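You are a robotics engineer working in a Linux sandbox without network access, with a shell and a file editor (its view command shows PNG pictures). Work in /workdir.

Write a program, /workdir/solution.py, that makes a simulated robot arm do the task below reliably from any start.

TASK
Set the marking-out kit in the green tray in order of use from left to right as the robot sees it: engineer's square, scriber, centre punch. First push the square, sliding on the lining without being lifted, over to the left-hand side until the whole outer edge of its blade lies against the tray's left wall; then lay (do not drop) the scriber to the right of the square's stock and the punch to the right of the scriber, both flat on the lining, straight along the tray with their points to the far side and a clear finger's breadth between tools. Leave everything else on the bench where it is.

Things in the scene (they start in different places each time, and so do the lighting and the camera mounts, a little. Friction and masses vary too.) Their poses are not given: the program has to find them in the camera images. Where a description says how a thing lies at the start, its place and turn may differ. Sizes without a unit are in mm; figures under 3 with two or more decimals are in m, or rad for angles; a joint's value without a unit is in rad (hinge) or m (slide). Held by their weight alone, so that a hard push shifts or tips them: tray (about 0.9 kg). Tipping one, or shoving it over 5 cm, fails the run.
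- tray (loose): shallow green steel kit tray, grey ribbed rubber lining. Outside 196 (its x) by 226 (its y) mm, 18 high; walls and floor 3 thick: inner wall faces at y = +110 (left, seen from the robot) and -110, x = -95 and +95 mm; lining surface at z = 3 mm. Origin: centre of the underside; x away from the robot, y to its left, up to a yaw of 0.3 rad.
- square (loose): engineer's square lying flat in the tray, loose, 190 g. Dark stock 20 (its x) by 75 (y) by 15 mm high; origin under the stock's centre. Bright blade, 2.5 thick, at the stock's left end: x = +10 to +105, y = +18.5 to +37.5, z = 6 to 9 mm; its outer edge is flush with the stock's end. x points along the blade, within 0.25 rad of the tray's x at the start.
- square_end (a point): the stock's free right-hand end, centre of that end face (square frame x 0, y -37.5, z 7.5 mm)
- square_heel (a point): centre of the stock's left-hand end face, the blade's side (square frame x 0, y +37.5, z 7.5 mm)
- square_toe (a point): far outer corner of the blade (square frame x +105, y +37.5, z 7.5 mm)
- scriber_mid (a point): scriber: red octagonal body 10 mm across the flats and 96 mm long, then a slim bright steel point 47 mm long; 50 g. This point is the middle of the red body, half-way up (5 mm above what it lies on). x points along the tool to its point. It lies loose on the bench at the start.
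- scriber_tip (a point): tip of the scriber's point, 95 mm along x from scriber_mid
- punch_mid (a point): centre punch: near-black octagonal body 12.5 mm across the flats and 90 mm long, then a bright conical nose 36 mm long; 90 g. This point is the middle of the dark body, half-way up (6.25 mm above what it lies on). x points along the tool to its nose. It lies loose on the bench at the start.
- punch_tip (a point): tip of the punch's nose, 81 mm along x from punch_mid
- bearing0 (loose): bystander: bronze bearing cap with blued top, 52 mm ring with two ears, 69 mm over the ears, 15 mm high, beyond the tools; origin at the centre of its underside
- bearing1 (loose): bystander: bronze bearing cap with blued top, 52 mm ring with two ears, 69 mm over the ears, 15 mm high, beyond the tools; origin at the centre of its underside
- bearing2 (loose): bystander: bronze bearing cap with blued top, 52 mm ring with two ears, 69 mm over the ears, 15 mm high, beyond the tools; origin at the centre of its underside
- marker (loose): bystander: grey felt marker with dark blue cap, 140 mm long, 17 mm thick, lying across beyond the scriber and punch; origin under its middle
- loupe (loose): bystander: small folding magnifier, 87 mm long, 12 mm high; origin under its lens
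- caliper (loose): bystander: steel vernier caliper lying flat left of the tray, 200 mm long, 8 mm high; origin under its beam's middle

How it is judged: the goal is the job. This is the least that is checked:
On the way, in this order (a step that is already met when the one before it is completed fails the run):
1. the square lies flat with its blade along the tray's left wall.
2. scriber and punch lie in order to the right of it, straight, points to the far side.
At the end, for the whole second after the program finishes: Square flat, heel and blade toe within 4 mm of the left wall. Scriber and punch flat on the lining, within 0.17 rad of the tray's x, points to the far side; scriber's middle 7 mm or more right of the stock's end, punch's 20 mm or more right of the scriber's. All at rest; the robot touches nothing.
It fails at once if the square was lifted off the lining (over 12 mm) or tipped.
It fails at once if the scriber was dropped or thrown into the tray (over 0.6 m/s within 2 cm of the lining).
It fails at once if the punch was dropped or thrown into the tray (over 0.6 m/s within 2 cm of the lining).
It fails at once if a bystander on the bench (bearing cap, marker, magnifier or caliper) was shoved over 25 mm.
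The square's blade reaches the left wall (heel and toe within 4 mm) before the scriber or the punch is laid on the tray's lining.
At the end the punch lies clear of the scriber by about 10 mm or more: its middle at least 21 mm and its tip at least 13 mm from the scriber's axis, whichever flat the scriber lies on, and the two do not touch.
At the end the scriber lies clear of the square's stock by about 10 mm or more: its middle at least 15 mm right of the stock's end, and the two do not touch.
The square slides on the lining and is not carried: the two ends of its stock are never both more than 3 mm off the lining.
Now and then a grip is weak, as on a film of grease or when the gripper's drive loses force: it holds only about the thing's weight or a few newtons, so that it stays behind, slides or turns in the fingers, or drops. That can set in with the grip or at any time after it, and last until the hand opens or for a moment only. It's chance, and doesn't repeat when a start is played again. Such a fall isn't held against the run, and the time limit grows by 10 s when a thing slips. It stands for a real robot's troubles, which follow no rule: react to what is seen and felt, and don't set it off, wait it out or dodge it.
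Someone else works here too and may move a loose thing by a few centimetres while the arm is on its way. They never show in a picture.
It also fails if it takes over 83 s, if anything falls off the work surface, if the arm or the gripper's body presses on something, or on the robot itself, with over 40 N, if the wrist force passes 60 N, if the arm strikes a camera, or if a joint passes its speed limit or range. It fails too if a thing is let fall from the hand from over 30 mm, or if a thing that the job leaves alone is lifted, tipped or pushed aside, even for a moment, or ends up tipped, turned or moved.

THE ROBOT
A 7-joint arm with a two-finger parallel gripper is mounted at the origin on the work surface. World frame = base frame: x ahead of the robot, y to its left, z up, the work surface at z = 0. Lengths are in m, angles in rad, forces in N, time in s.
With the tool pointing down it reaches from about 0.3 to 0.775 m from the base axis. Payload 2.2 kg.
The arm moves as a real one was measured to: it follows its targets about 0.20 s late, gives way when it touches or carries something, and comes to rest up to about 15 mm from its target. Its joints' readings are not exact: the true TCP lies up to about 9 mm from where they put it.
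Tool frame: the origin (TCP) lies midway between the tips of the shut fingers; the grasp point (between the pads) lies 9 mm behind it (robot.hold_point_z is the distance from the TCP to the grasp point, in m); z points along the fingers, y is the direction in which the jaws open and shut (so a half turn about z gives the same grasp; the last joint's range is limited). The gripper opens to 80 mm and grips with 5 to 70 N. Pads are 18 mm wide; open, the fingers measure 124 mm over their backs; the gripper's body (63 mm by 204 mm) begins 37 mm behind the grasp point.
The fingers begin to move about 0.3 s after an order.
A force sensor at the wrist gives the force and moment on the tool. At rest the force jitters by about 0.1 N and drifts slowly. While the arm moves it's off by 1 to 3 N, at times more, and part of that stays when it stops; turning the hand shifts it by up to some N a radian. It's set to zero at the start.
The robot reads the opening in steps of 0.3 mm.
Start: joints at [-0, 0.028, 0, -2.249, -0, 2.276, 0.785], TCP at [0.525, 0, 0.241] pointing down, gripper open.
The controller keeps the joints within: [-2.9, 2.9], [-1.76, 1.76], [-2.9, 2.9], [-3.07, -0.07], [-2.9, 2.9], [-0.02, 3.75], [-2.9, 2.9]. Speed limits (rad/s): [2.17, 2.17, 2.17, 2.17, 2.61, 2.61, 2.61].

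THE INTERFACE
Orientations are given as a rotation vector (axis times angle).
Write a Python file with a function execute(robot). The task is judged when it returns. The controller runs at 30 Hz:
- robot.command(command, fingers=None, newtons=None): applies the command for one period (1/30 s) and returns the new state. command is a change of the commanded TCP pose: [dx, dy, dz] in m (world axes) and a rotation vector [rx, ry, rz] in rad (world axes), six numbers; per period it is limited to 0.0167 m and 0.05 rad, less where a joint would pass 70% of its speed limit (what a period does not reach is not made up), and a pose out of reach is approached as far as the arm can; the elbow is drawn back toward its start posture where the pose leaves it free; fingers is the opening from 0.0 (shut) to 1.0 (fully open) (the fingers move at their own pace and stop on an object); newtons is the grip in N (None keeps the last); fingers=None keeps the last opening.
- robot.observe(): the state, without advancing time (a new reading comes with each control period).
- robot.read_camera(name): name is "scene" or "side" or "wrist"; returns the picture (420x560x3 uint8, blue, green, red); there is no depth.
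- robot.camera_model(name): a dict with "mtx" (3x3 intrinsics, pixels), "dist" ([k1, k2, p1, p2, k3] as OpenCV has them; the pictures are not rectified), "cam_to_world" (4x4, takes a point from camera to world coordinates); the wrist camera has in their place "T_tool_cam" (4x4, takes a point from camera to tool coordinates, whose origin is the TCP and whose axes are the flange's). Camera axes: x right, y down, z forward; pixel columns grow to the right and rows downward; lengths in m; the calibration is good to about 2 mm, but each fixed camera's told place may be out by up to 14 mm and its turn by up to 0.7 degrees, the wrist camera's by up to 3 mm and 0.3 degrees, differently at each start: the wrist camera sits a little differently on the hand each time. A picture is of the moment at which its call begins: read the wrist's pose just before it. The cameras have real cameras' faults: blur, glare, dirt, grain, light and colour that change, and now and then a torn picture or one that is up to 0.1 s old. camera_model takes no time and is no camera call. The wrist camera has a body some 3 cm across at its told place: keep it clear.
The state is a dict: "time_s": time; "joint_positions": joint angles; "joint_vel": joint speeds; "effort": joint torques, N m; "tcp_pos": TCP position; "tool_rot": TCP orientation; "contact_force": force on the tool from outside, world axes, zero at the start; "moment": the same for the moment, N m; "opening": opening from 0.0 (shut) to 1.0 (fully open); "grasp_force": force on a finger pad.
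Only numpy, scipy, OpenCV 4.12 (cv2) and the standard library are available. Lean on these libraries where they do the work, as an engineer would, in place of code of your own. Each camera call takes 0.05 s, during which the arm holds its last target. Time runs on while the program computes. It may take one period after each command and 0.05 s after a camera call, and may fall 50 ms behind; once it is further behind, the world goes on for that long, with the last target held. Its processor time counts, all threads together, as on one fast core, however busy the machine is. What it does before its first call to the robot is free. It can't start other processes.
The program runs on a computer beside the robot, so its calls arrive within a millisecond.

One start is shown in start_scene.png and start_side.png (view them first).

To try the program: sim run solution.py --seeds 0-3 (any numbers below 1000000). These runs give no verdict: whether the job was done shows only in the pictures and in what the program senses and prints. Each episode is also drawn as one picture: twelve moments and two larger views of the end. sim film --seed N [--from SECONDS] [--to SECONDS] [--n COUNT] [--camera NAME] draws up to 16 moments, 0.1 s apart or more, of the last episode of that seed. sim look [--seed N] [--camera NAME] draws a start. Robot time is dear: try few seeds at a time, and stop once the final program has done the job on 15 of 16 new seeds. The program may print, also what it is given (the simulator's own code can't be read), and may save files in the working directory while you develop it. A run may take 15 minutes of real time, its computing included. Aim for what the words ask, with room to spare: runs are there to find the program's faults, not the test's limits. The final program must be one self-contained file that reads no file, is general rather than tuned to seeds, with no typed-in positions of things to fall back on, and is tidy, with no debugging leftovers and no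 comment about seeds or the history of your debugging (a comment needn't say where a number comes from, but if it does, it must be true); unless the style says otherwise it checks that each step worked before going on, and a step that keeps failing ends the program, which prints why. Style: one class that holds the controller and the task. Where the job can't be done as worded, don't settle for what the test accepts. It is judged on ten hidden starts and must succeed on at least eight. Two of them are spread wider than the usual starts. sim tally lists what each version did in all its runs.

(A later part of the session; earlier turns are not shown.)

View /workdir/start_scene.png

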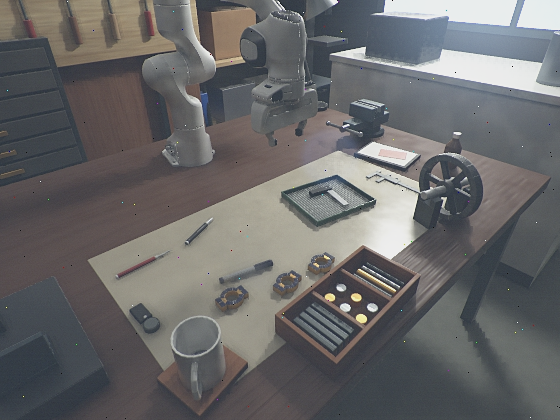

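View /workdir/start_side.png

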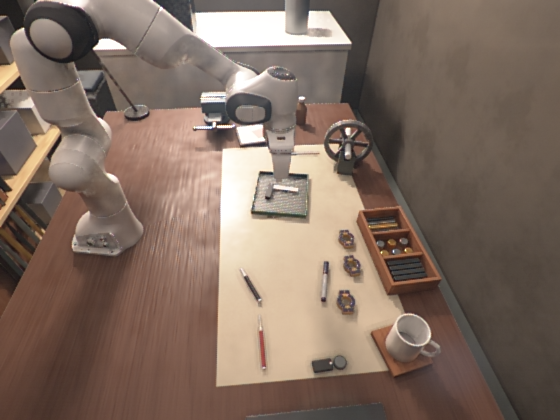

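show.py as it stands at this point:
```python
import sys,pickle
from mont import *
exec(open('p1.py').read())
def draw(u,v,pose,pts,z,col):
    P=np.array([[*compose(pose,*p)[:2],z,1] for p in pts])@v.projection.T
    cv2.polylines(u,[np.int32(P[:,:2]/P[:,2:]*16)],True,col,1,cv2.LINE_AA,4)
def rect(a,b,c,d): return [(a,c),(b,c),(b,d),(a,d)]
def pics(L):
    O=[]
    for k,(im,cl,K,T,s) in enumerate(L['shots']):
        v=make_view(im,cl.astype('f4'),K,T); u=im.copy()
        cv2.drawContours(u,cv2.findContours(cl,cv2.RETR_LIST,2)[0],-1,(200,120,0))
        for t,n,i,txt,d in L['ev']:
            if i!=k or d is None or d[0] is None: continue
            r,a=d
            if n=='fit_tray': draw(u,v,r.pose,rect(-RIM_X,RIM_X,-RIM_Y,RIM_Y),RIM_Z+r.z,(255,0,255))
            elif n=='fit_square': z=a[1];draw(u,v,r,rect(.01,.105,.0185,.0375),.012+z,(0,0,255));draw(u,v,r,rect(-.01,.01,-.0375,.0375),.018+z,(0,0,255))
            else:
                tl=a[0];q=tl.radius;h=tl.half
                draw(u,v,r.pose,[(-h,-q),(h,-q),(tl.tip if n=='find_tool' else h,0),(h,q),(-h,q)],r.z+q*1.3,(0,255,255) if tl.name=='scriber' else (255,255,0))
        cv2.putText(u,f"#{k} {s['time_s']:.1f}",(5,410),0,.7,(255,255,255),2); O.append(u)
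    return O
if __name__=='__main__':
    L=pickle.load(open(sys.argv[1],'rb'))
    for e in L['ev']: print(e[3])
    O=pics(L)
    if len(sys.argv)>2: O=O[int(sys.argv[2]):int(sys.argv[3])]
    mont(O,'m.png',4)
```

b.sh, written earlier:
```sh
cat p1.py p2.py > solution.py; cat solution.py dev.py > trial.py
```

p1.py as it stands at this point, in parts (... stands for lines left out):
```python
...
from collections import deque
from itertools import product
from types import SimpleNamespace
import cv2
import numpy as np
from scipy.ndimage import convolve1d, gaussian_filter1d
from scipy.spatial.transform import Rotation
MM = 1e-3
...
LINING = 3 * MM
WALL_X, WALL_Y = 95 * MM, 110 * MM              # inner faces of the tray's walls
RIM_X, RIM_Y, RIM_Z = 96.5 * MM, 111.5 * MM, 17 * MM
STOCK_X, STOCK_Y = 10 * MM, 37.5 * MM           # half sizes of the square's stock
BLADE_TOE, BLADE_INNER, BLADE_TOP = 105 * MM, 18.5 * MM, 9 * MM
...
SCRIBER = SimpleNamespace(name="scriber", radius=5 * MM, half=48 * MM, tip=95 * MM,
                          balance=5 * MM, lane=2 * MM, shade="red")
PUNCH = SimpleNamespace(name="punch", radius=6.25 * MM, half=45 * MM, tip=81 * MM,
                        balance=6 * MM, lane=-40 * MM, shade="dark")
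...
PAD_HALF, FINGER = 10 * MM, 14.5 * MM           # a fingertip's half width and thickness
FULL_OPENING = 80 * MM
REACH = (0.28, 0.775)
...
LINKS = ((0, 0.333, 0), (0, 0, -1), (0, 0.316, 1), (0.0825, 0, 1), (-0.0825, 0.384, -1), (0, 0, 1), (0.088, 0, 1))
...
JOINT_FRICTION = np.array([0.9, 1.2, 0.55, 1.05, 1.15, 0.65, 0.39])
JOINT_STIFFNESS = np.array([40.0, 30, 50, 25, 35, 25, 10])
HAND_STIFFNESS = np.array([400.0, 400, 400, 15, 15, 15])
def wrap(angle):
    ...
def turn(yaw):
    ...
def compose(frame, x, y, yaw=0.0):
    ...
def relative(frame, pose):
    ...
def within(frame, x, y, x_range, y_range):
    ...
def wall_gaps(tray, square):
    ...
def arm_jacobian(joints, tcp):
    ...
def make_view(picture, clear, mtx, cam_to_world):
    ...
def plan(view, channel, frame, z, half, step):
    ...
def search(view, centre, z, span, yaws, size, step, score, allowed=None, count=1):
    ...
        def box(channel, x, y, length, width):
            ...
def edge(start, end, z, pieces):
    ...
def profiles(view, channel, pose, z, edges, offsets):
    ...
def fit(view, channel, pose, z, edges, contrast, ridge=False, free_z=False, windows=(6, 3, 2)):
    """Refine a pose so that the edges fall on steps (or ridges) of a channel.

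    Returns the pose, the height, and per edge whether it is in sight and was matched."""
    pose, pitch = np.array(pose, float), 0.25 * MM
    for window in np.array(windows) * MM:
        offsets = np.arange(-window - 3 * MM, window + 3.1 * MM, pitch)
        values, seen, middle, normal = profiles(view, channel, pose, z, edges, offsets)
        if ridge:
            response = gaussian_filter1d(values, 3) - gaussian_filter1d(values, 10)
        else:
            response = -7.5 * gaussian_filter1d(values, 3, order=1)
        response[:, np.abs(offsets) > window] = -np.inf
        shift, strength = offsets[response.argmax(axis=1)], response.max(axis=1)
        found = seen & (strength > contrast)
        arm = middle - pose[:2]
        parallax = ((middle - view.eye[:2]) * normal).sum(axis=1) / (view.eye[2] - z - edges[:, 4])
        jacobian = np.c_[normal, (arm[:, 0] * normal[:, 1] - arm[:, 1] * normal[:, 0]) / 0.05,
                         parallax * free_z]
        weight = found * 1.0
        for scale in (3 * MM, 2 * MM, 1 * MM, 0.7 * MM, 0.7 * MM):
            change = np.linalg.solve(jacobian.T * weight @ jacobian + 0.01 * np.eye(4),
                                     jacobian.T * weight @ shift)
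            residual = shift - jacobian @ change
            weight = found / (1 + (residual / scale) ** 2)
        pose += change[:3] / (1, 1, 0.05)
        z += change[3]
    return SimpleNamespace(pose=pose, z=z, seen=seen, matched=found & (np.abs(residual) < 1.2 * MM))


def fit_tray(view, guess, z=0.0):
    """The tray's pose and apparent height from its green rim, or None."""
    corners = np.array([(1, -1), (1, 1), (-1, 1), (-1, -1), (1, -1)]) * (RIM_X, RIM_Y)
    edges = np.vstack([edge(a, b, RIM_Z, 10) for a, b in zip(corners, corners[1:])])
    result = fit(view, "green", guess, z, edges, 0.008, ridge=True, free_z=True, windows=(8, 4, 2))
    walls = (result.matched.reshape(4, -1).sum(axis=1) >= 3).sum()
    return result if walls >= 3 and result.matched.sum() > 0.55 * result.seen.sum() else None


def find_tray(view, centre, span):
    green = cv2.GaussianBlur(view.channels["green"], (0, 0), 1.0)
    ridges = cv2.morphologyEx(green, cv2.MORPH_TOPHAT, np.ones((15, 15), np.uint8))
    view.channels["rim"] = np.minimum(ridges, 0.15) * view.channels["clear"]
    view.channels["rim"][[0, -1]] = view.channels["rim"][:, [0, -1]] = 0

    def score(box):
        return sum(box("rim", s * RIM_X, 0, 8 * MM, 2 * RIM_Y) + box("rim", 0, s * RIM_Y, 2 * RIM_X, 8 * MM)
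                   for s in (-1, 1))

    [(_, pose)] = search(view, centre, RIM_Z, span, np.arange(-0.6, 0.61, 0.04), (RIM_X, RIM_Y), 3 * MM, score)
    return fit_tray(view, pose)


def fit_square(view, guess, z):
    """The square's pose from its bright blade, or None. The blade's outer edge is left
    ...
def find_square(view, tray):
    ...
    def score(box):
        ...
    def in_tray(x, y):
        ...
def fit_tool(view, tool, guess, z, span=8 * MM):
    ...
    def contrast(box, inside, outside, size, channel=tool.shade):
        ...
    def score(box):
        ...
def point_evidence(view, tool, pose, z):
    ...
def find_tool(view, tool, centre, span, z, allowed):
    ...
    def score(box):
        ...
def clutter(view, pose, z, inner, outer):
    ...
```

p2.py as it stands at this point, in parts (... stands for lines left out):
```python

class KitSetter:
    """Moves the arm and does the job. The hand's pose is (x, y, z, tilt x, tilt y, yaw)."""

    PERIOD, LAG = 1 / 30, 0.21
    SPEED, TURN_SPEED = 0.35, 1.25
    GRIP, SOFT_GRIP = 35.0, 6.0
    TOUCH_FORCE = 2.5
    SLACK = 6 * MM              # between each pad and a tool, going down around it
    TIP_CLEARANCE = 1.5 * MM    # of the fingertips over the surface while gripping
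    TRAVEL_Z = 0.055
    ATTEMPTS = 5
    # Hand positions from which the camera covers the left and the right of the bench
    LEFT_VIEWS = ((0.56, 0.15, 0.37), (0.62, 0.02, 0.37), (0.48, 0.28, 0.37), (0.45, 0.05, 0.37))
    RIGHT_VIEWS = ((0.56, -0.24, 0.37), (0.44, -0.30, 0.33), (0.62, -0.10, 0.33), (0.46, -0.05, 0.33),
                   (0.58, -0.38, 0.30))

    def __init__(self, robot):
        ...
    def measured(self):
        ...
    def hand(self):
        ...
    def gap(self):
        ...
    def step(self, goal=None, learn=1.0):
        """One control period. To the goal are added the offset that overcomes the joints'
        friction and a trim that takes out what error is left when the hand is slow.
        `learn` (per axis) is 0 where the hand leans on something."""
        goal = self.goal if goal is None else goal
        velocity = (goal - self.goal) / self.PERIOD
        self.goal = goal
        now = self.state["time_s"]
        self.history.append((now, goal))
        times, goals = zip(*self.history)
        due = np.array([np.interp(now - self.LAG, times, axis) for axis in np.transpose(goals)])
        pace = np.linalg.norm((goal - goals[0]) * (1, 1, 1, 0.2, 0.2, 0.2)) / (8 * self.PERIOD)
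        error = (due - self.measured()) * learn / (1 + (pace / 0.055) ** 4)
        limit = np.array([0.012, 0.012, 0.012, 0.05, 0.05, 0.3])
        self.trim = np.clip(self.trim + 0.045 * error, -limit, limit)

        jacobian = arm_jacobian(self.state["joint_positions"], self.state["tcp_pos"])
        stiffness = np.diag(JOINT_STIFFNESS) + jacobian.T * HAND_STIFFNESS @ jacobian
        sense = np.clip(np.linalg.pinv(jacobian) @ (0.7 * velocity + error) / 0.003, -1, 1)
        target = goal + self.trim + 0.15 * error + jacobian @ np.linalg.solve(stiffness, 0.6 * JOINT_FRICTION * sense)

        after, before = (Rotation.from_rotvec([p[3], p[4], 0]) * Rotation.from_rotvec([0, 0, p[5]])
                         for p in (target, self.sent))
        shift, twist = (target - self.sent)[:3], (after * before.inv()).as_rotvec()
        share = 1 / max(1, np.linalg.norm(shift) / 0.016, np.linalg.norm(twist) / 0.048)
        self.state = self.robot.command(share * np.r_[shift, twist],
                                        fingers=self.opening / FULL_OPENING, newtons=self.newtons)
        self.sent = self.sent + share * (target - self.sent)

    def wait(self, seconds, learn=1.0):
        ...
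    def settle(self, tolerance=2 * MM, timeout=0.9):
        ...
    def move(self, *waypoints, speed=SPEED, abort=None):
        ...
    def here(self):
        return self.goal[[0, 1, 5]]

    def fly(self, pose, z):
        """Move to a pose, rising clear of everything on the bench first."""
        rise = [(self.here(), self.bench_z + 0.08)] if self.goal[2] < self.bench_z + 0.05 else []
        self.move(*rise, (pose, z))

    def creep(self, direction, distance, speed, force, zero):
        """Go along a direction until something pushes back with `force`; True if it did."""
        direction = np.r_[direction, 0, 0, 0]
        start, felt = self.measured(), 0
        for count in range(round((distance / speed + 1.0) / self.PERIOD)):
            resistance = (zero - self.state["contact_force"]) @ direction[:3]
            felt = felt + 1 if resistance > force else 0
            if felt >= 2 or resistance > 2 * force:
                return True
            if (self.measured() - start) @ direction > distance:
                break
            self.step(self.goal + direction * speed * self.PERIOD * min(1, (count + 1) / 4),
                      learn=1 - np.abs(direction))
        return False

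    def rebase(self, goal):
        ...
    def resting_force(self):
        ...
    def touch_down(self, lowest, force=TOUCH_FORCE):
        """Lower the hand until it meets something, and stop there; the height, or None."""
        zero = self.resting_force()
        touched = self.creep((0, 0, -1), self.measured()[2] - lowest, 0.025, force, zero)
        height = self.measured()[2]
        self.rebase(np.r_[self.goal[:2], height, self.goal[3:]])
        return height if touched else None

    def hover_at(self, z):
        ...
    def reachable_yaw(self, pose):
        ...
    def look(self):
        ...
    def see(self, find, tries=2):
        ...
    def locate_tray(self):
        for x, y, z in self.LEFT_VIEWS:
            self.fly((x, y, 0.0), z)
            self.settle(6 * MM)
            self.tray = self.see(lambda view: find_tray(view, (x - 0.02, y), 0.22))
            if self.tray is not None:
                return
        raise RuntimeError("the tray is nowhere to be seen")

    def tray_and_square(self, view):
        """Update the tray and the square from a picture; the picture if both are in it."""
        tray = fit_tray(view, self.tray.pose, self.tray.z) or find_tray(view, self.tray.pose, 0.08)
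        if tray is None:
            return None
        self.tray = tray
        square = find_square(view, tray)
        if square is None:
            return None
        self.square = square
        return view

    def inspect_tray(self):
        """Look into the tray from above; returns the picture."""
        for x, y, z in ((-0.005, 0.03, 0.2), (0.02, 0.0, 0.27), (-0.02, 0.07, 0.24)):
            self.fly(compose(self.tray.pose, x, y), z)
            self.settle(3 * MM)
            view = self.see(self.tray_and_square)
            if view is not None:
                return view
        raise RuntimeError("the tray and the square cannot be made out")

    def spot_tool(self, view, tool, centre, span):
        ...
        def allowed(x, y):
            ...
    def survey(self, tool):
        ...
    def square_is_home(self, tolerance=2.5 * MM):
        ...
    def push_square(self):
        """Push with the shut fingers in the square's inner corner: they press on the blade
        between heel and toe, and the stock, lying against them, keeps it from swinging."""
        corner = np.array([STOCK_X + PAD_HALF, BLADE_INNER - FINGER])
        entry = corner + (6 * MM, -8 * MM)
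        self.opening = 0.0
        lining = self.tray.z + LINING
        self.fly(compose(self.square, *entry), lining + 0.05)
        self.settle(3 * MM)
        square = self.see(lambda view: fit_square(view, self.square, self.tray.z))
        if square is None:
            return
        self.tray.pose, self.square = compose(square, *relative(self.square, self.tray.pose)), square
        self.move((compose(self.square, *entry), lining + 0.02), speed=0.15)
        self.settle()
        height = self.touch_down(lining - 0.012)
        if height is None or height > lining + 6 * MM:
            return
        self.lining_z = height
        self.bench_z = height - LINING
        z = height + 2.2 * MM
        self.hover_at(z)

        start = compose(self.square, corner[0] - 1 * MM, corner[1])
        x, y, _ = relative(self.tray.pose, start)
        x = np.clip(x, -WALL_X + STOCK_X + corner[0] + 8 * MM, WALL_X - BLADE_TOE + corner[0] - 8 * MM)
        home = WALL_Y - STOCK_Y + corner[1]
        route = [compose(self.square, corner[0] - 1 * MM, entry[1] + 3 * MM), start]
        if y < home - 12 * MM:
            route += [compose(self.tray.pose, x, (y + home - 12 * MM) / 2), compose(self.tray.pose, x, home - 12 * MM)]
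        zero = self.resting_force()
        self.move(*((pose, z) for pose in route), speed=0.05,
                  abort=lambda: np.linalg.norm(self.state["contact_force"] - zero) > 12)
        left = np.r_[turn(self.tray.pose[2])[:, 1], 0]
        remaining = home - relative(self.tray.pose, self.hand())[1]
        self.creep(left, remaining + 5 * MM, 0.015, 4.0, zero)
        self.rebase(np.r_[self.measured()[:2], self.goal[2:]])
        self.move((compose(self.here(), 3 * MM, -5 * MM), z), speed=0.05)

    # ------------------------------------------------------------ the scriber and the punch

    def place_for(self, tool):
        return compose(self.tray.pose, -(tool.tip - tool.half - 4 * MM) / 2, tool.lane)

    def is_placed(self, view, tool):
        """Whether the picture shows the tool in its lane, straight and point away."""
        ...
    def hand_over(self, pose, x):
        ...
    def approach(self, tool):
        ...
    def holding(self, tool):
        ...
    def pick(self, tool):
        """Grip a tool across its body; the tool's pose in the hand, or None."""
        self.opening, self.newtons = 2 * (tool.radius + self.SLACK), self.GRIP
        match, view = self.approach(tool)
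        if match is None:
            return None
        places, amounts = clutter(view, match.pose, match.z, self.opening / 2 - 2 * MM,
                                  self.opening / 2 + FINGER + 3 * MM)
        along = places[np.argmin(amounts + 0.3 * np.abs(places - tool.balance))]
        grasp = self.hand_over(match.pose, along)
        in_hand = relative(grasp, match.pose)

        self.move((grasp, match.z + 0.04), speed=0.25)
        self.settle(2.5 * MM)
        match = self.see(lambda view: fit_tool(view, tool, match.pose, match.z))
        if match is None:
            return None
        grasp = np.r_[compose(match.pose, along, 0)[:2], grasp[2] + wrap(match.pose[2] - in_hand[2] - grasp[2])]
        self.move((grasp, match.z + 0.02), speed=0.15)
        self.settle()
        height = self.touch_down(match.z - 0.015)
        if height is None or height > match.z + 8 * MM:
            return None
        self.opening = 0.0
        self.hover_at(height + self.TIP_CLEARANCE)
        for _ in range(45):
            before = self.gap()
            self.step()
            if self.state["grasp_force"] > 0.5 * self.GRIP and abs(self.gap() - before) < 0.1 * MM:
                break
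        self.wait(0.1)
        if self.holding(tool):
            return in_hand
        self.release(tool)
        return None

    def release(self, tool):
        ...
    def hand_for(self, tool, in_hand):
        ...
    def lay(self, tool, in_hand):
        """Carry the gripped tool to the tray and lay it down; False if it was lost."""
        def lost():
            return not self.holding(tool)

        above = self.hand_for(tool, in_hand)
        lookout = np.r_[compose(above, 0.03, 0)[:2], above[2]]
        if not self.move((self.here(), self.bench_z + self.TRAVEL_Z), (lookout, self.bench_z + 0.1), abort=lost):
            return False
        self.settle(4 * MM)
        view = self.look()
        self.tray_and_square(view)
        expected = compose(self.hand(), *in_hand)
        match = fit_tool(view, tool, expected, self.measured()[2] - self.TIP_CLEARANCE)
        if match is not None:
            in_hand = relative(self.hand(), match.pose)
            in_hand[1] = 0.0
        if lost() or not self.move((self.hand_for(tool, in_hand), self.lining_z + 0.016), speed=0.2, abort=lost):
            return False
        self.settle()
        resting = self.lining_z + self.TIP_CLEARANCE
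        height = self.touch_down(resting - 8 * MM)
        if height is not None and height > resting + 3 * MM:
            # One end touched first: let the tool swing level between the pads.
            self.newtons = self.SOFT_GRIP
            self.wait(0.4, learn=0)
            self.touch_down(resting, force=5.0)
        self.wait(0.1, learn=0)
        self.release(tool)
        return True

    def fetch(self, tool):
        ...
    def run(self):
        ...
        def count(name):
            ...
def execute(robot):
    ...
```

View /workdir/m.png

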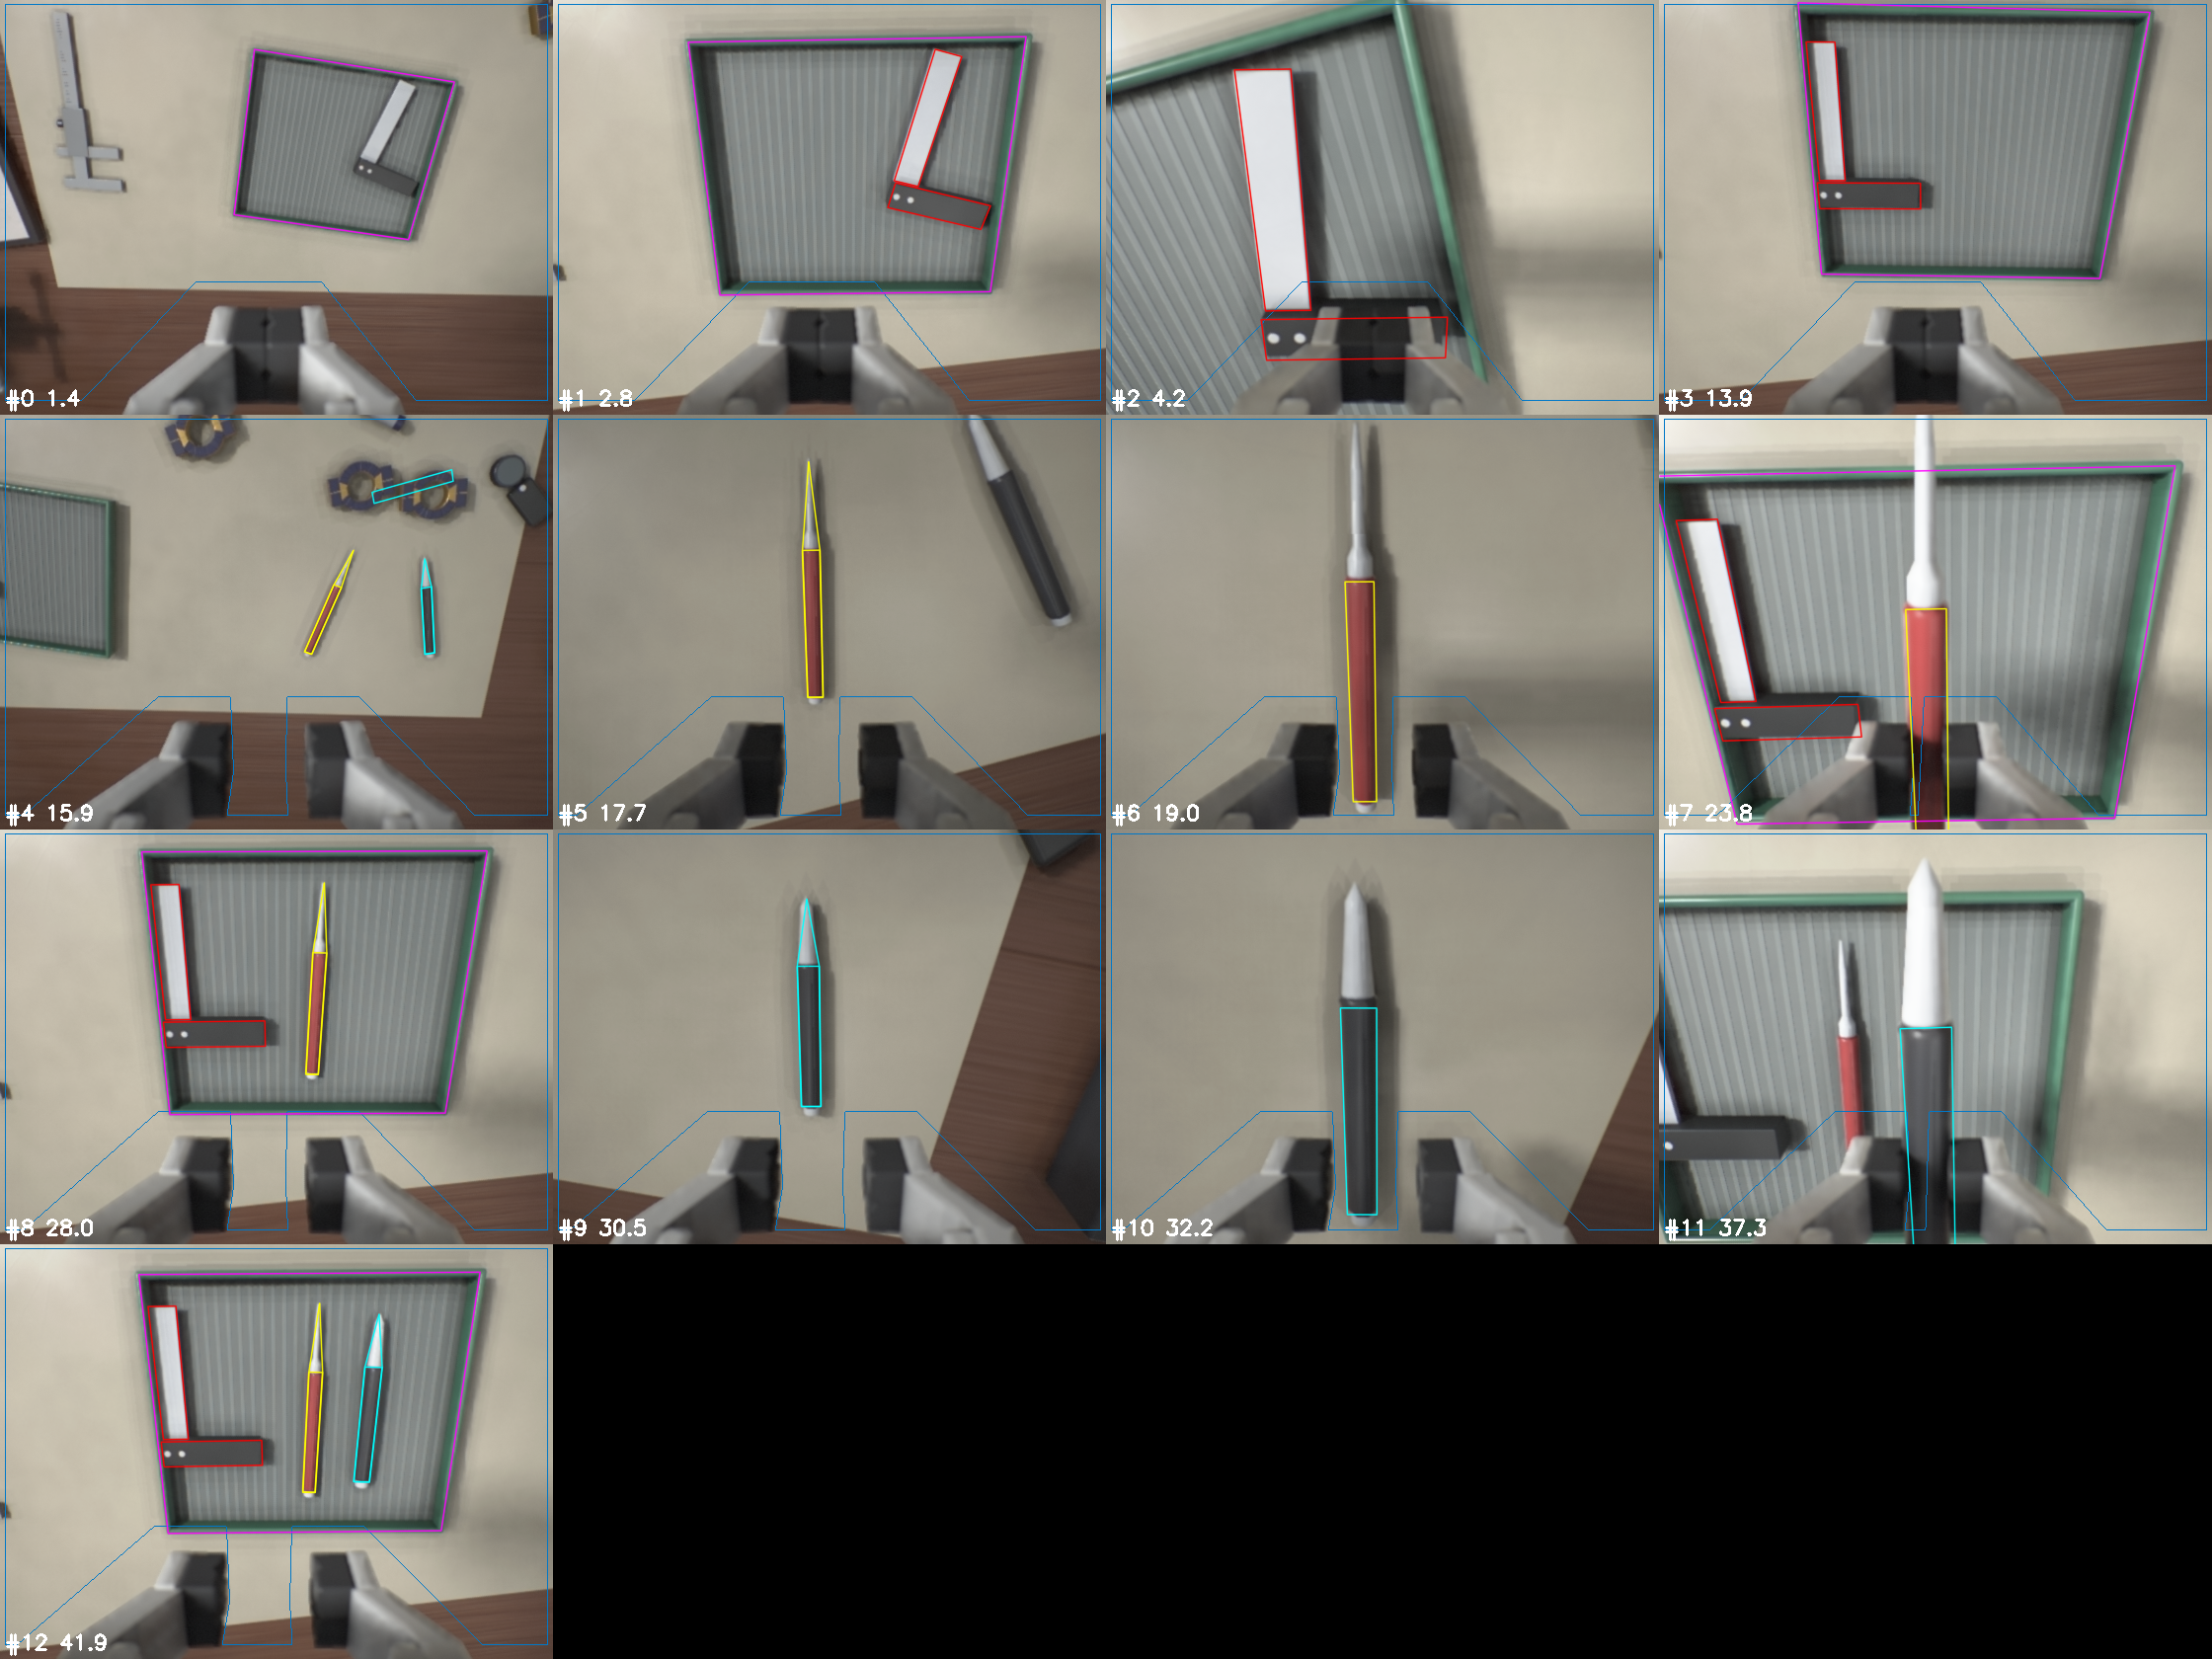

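```bash
cd /workdir; python3 - <<'E'
s=open('p1.py').read()
s=s.replace("0.01 * np.eye(4)","np.diag([0.01, 0.01, 0.01, 0.3])")
s=s.replace('''    walls = (result.matched.reshape(4, -1).sum(axis=1) >= 3).sum()
    return result if walls >= 3 and result.matched.sum() > 0.55 * result.seen.sum() else None
''','''    found = result.matched.reshape(4, -1).sum(axis=1) >= 3
    fixed = found.sum() >= walls and found[::2].any() and found[1::2].any()
    return result if fixed and result.matched.sum() > 0.55 * result.seen.sum() else None
''').replace('''def fit_tray(view, guess, z=0.0):
    """The tray's pose and apparent height from its green rim, or None."""''','''def fit_tray(view, guess, z, walls):
    """The tray's pose and apparent height from the green rim of at least `walls` walls, or None."""''')
s=s.replace("def find_tray(view, centre, span):","def find_tray(view, centre, z, span, walls):").replace("search(view, centre, RIM_Z, span, np.arange(-0.6, 0.61, 0.04), (RIM_X, RIM_Y), 3 * MM, score)","search(view, centre, z + RIM_Z, span, np.arange(-0.6, 0.61, 0.04), (RIM_X, RIM_Y),\n                         3 * MM, score)").replace("return fit_tray(view, pose)","return fit_tray(view, pose, z, walls)")
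open('p1.py','w').write(s)
s=open('p2.py').read()
s=s.replace('''        pace = np.linalg.norm((goal - goals[0]) * (1, 1, 1, 0.2, 0.2, 0.2)) / (8 * self.PERIOD)
        error = (due - self.measured()) * learn / (1 + (pace / 0.055) ** 4)
''','''        pace = np.abs(goal - goals[0]) * (1, 1, 1, 0.2, 0.2, 0.2) / (8 * self.PERIOD)
        gate = 1 / (1 + (pace / 0.05) ** 4 + (np.linalg.norm(pace) / 0.08) ** 4)
        error = (due - self.measured()) * learn * gate
''')
s=s.replace("find_tray(view, (x - 0.02, y), 0.22)","find_tray(view, (x - 0.02, y), 0.0, 0.22, walls=3)")
s=s.replace('''    def tray_and_square(self, view):
        """Update the tray and the square from a picture; the picture if both are in it."""
        tray = fit_tray(view, self.tray.pose, self.tray.z) or find_tray(view, self.tray.pose, 0.08)
        if tray is None:
            return None
        self.tray = tray
        square = find_square(view, tray)
''','''    def update_tray(self, view, walls):
        pose, z = self.tray.pose, self.tray.z
        tray = fit_tray(view, pose, z, walls) or find_tray(view, pose, z, 0.07, walls)
        self.tray = tray or self.tray
        return tray

    def tray_and_square(self, view):
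        """Update the tray and the square from a picture; the picture if both are in it."""
        tray = self.update_tray(view, walls=3)
        square = tray and find_square(view, tray)
''')
s=s.replace("((-0.005, 0.03, 0.2), (0.02, 0.0, 0.27), (-0.02, 0.07, 0.24))","((0.0, 0.03, 0.22), (0.02, -0.01, 0.28), (-0.02, 0.07, 0.25))")
i=s.index("        z = height + 2.2 * MM");j=s.index("    # ------------------------------------------------------------ the scriber and")
s=s[:i]+'''        z = height + 1 * MM
        self.hover_at(z)

        start = compose(self.square, corner[0] - 1 * MM, corner[1])
        x, y, _ = relative(self.tray.pose, start)
        x = np.clip(x, -WALL_X + STOCK_X + corner[0] + 8 * MM, WALL_X - BLADE_TOE + corner[0] - 8 * MM)
        home = WALL_Y - STOCK_Y + corner[1]
        short = home - 8 * MM
        route = [compose(self.square, corner[0] - 1 * MM, entry[1] + 3 * MM)]
        if y < short:
            route += [start, compose(self.tray.pose, x, (y + short) / 2), compose(self.tray.pose, x, short)]
        left = np.r_[turn(self.tray.pose[2])[:, 1], 0]
        zero = self.resting_force()
        if self.move(*((pose, z) for pose in route), speed=0.04,
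                     abort=lambda: (zero - self.state["contact_force"]) @ left > 5):
            remaining = home - relative(self.tray.pose, self.hand())[1]
            self.creep(left, remaining + 13 * MM, 0.015, self.WALL_FORCE)
        self.rebase(np.r_[self.measured()[:2], self.goal[2:]])
        self.move((compose(self.here(), 3 * MM, -5 * MM), z + 4 * MM), speed=0.05)

'''+s[j:]
s=s.replace("def creep(self, direction, distance, speed, force, zero):","def creep(self, direction, distance, speed, force):").replace("        start, felt = self.measured(), 0\n","        start, felt = self.measured(), 0\n        zero = self.resting_force()\n")
s=s.replace("        zero = self.resting_force()\n        touched = self.creep((0, 0, -1), self.measured()[2] - lowest, 0.025, force, zero)","        touched = self.creep((0, 0, -1), self.measured()[2] - lowest, 0.025, force)")
s=s.replace("    TOUCH_FORCE = 2.5\n","    TOUCH_FORCE, WALL_FORCE = 2.5, 2.0\n").replace("    TRAVEL_Z = 0.055\n","    TRAVEL_Z = 0.07\n")
s=s.replace("self.move((compose(self.square, *entry), lining + 0.02), speed=0.15)","self.move((compose(self.square, *entry), lining + 0.019), speed=0.15)")
i=s.index("        def lost():");j=s.index("        self.settle()\n        resting")
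s=s[:i]+'''        def lost():
            return self.gap() < 2.5 * MM

        above = self.hand_for(tool, in_hand)
        lookout = np.r_[compose(above, 0.025, 0)[:2], above[2]]
        if not self.move((self.here(), self.bench_z + self.TRAVEL_Z), (lookout, self.bench_z + 0.1),
                         speed=0.28, abort=lost):
            return False
        self.settle(4 * MM)
        view = self.look()
        self.update_tray(view, walls=2)
        match = fit_tool(view, tool, compose(self.hand(), *in_hand), self.measured()[2] - self.TIP_CLEARANCE,
                         span=20 * MM)
        if match is not None:
            in_hand = np.r_[relative(self.hand(), match.pose)[0], in_hand[1:]]
        # A tool that is not seen level in the hand may hang down: go gently.
        if not self.move((self.hand_for(tool, in_hand), self.lining_z + 0.016), speed=0.2 if match else 0.06,
                         abort=lost):
            return False
'''+s[j:]
s=s.replace("self.touch_down(resting, force=5.0)","self.touch_down(resting, force=8.0)")
open('p2.py','w').write(s)
E
cat > go.sh <<'E'
sh b.sh; sim run trial.py --seeds $1 | tee out.txt | grep -v drawn
E
sh go.sh 15-16; for f in $(grep -o 'data/r.*pkl' out.txt); do python3 show.py $f | grep -v 'fit_tool.*None'; cp m.png ${f%.pkl}.png; done
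```

```text
seed 15: ran (43.9 s, 0.12 s of it while the program computed)
  peaks (forces smoothed over 0.04 s; joint_speed as a share of its limit): {'wrist_N': 11.68, 'joint_speed': 0.5}
  printed:
    The kit is set out.
    data/r2179161.pkl
seed 16: ran (51.37 s, 0.48 s of it while the program computed)
  peaks (forces smoothed over 0.04 s; joint_speed as a share of its limit): {'wrist_N': 10.02, 'joint_speed': 0.7}; upsets: ['scriber was moved 20 mm at 16.7 s']
  printed:
    The kit is set out.
    data/r2179341.pkl
2 run
  1.37 #0 fit_tray  -> {pose=[0.5268, 0.231, -0.2764] z=0.0043 seen=40 matched=39}
  2.85 #1 fit_tray  -> {pose=[0.5262, 0.237, -0.2675] z=0.0080 seen=33 matched=33}
  2.85 #1 fit_square  -> [0.4827, 0.2859, -0.3429]
  4.27 #2 fit_square  -> [0.4798, 0.2894, -0.3349]
  6.75 #2 creep  -> True
  6.75 #2 touch_down  -> 0.0077
  9.65 #2 creep  -> True
 10.15 #2 push_square  -> None
 11.65 #3 fit_tray  -> {pose=[0.5269, 0.238, -0.2712] z=0.0077 seen=40 matched=38}
 11.65 #3 fit_square  -> [0.4917, 0.3216, -0.2652]
 11.65 #3 wall_gaps  -> [0.0013, 0.0007]
 11.65 #3 find_tool scriber -> None
 11.65 #3 is_placed scriber -> False
 14.00 #4 fit_tool scriber -> {pose=[0.3685, -0.2435, 0.03] z=0.0047 contrast=0.6799}
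 14.00 #4 find_tool scriber -> {pose=[0.3685, -0.2435, 0.03] z=0.0047 contrast=0.6799 sure=2.2038}
 14.00 #4 fit_tool punch -> {pose=[0.4416, -0.3785, 0.569] z=0.0047 contrast=1.1277}
 14.00 #4 find_tool punch -> {pose=[0.4416, -0.3785, 0.569] z=0.0047 contrast=1.1277 sure=2.4857}
 14.00 #4 survey scriber -> None
 15.93 #5 fit_tool scriber -> {pose=[0.3715, -0.2355, 0.04] z=0.0047 contrast=0.8821}
 15.93 #5 find_tool scriber -> {pose=[0.3715, -0.2355, 0.04] z=0.0047 contrast=0.8821 sure=2.8754}
 17.18 #6 fit_tool scriber -> {pose=[0.3719, -0.2335, 0.05] z=0.0047 contrast=0.9158}
 19.30 #6 creep  -> True
 19.30 #6 touch_down  -> 0.0037
 19.93 #6 pick scriber -> [-0.005, -0.0, 0.0]
 22.90 #7 fit_tray  -> {pose=[0.5241, 0.24, -0.2683] z=0.0085 seen=24 matched=24}
 22.90 #7 fit_tool scriber -> {pose=[0.5324, 0.2387, -0.3209] z=0.1004 contrast=0.9583}
 25.32 #7 creep  -> True
 25.32 #7 touch_down  -> 0.0081
 25.88 #7 release scriber -> None
 25.88 #7 lay scriber -> True
 27.38 #8 fit_tray  -> {pose=[0.5267, 0.2379, -0.2714] z=0.0083 seen=33 matched=33}
 27.38 #8 fit_square  -> [0.4918, 0.3213, -0.2644]
 27.38 #8 wall_gaps  -> [0.0015, 0.0008]
 27.38 #8 fit_tool scriber -> {pose=[0.5102, 0.244, 2.8471] z=0.0113 contrast=0.4945}
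 27.38 #8 find_tool scriber -> {pose=[0.5102, 0.244, -0.2945] z=0.0113 contrast=0.4945 sure=2.4579}
 27.38 #8 is_placed scriber -> True
 27.38 #8 find_tool punch -> None
 27.38 #8 is_placed punch -> False
 30.37 #9 fit_tool punch -> {pose=[0.4425, -0.37, 0.569] z=0.0047 contrast=1.1653}
 30.37 #9 find_tool punch -> {pose=[0.4425, -0.37, 0.569] z=0.0047 contrast=1.1653 sure=2.7571}
 31.65 #10 fit_tool punch -> {pose=[0.4449, -0.3673, 0.569] z=0.0047 contrast=0.9660}
 33.80 #10 creep  -> True
 33.80 #10 touch_down  -> 0.0051
 34.43 #10 pick punch -> [-0.006, 0.0, 0.0]
 37.50 #11 fit_tray  -> {pose=[0.5236, 0.2397, -0.2693] z=0.0083 seen=14 matched=14}
 40.48 #11 creep  -> True
 40.48 #11 touch_down  -> 0.0082
 41.05 #11 release punch -> None
 41.05 #11 lay punch -> True
 42.55 #12 fit_tray  -> {pose=[0.5264, 0.2381, -0.2719] z=0.0079 seen=34 matched=33}
 42.55 #12 fit_square  -> [0.4917, 0.3216, -0.2668]
 42.55 #12 wall_gaps  -> [0.0014, 0.0009]
 42.55 #12 fit_tool scriber -> {pose=[0.5104, 0.2441, 2.8471] z=0.0109 contrast=0.5175}
 42.55 #12 find_tool scriber -> {pose=[0.5104, 0.2441, -0.2945] z=0.0109 contrast=0.5175 sure=2.4771}
 42.55 #12 is_placed scriber -> True
 42.55 #12 fit_tool punch -> {pose=[0.504, 0.2028, 2.8671] z=0.0109 contrast=0.9435}
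 42.55 #12 find_tool punch -> {pose=[0.504, 0.2028, -0.2745] z=0.0109 contrast=0.9435 sure=2.2974}
 42.55 #12 is_placed punch -> True
  1.37 #0 fit_tray  -> {pose=[0.4511, 0.2037, -0.095] z=0.0030 seen=30 matched=28}
  2.88 #1 fit_tray  -> {pose=[0.4499, 0.2111, -0.0841] z=0.0074 seen=33 matched=33}
  2.88 #1 fit_square  -> [0.4197, 0.1902, 0.0929]
  4.30 #2 fit_square  -> [0.4164, 0.1933, 0.1046]
  6.82 #2 creep  -> True
  6.82 #2 touch_down  -> 0.0067
 11.15 #2 creep  -> True
 11.65 #2 push_square  -> None
 13.18 #3 fit_tray  -> {pose=[0.4505, 0.2118, -0.0877] z=0.0074 seen=40 matched=40}
 13.18 #3 fit_square  -> [0.4208, 0.286, -0.0782]
 13.18 #3 wall_gaps  -> [0.0012, 0.0002]
 13.18 #3 find_tool scriber -> None
 13.18 #3 is_placed scriber -> False
 15.56 #4 fit_tool scriber -> {pose=[0.4841, -0.19, 2.1898] z=0.0037 contrast=0.4904}
 15.56 #4 find_tool scriber -> {pose=[0.4841, -0.19, -0.9517] z=0.0037 contrast=0.4904 sure=3.3183}
 15.56 #4 fit_tool punch -> {pose=[0.4707, -0.2683, 2.5825] z=0.0037 contrast=0.8145}
 15.56 #4 find_tool punch -> {pose=[0.4707, -0.2683, 2.5825] z=0.0037 contrast=0.8145 sure=2.9639}
 15.56 #4 survey scriber -> None
 17.58 #5 fit_tool scriber -> {pose=[0.5054, -0.1824, 2.2098] z=0.0037 contrast=0.6679}
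 17.58 #5 find_tool scriber -> {pose=[0.5054, -0.1824, 2.2098] z=0.0037 contrast=0.6679 sure=0.0000}
 20.80 #6 fit_tool scriber -> {pose=[0.5103, -0.1861, 2.208] z=0.0037 contrast=0.8212}
 20.80 #6 find_tool scriber -> {pose=[0.5103, -0.1861, -0.9336] z=0.0037 contrast=0.8212 sure=3.3592}
 23.98 #7 fit_tool scriber -> {pose=[0.5056, -0.1827, 2.1998] z=0.0037 contrast=0.6794}
 23.98 #7 find_tool scriber -> {pose=[0.5056, -0.1827, -0.9417] z=0.0037 contrast=0.6794 sure=3.5302}
 25.27 #8 fit_tool scriber -> {pose=[0.5054, -0.1791, -0.9317] z=0.0037 contrast=0.7135}
 27.35 #8 creep  -> True
 27.35 #8 touch_down  -> 0.0045
 27.98 #8 pick scriber -> [-0.005, -0.0, 0.0]
 30.22 #9 fit_tray  -> {pose=[0.4477, 0.214, -0.0806] z=0.0076 seen=28 matched=28}
 30.22 #9 fit_tool scriber -> {pose=[0.4523, 0.2154, -0.0922] z=0.1042 contrast=0.9799}
 32.63 #9 creep  -> True
 32.63 #9 touch_down  -> 0.0072
 33.20 #9 release scriber -> None
 33.20 #9 lay scriber -> True
 34.73 #10 fit_tray  -> {pose=[0.4503, 0.2117, -0.0848] z=0.0078 seen=33 matched=33}
 34.73 #10 fit_square  -> [0.4211, 0.2857, -0.0784]
 34.73 #10 wall_gaps  -> [0.0012, 0.0006]
 34.73 #10 fit_tool scriber -> {pose=[0.4342, 0.2115, 3.0434] z=0.0108 contrast=0.8523}
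 34.73 #10 find_tool scriber -> {pose=[0.4342, 0.2115, -0.0982] z=0.0108 contrast=0.8523 sure=2.4737}
 34.73 #10 is_placed scriber -> True
 34.73 #10 find_tool punch -> None
 34.73 #10 is_placed punch -> False
 37.97 #11 fit_tool punch -> {pose=[0.4778, -0.2591, 2.5925] z=0.0037 contrast=0.9180}
 37.97 #11 find_tool punch -> {pose=[0.4778, -0.2591, 2.5925] z=0.0037 contrast=0.9180 sure=1.7291}
 39.25 #12 fit_tool punch -> {pose=[0.4746, -0.2617, 2.5025] z=0.0037 contrast=0.7514}
 41.30 #12 creep  -> True
 41.30 #12 touch_down  -> 0.0046
 41.93 #12 pick punch -> [-0.006, -0.0, 0.0]
 44.90 #13 fit_tray  -> {pose=[0.4468, 0.214, -0.0794] z=0.0078 seen=15 matched=15}
 47.92 #13 creep  -> True
 47.92 #13 touch_down  -> 0.0076
 48.48 #13 release punch -> None
 48.48 #13 lay punch -> True
 50.02 #14 fit_tray  -> {pose=[0.4504, 0.2116, -0.0874] z=0.0072 seen=40 matched=39}
 50.02 #14 fit_square  -> [0.4208, 0.2857, -0.0757]
 50.02 #14 wall_gaps  -> [0.0012, 0.0]
 50.02 #14 fit_tool scriber -> {pose=[0.4338, 0.2115, 3.0434] z=0.0102 contrast=0.8617}
 50.02 #14 find_tool scriber -> {pose=[0.4338, 0.2115, -0.0982] z=0.0102 contrast=0.8617 sure=2.4557}
 50.02 #14 is_placed scriber -> True
 50.02 #14 fit_tool punch -> {pose=[0.4352, 0.1702, 3.0734] z=0.0102 contrast=0.9851}
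 50.02 #14 find_tool punch -> {pose=[0.4352, 0.1702, -0.0682] z=0.0102 contrast=0.9851 sure=2.3202}
 50.02 #14 is_placed punch -> True
```

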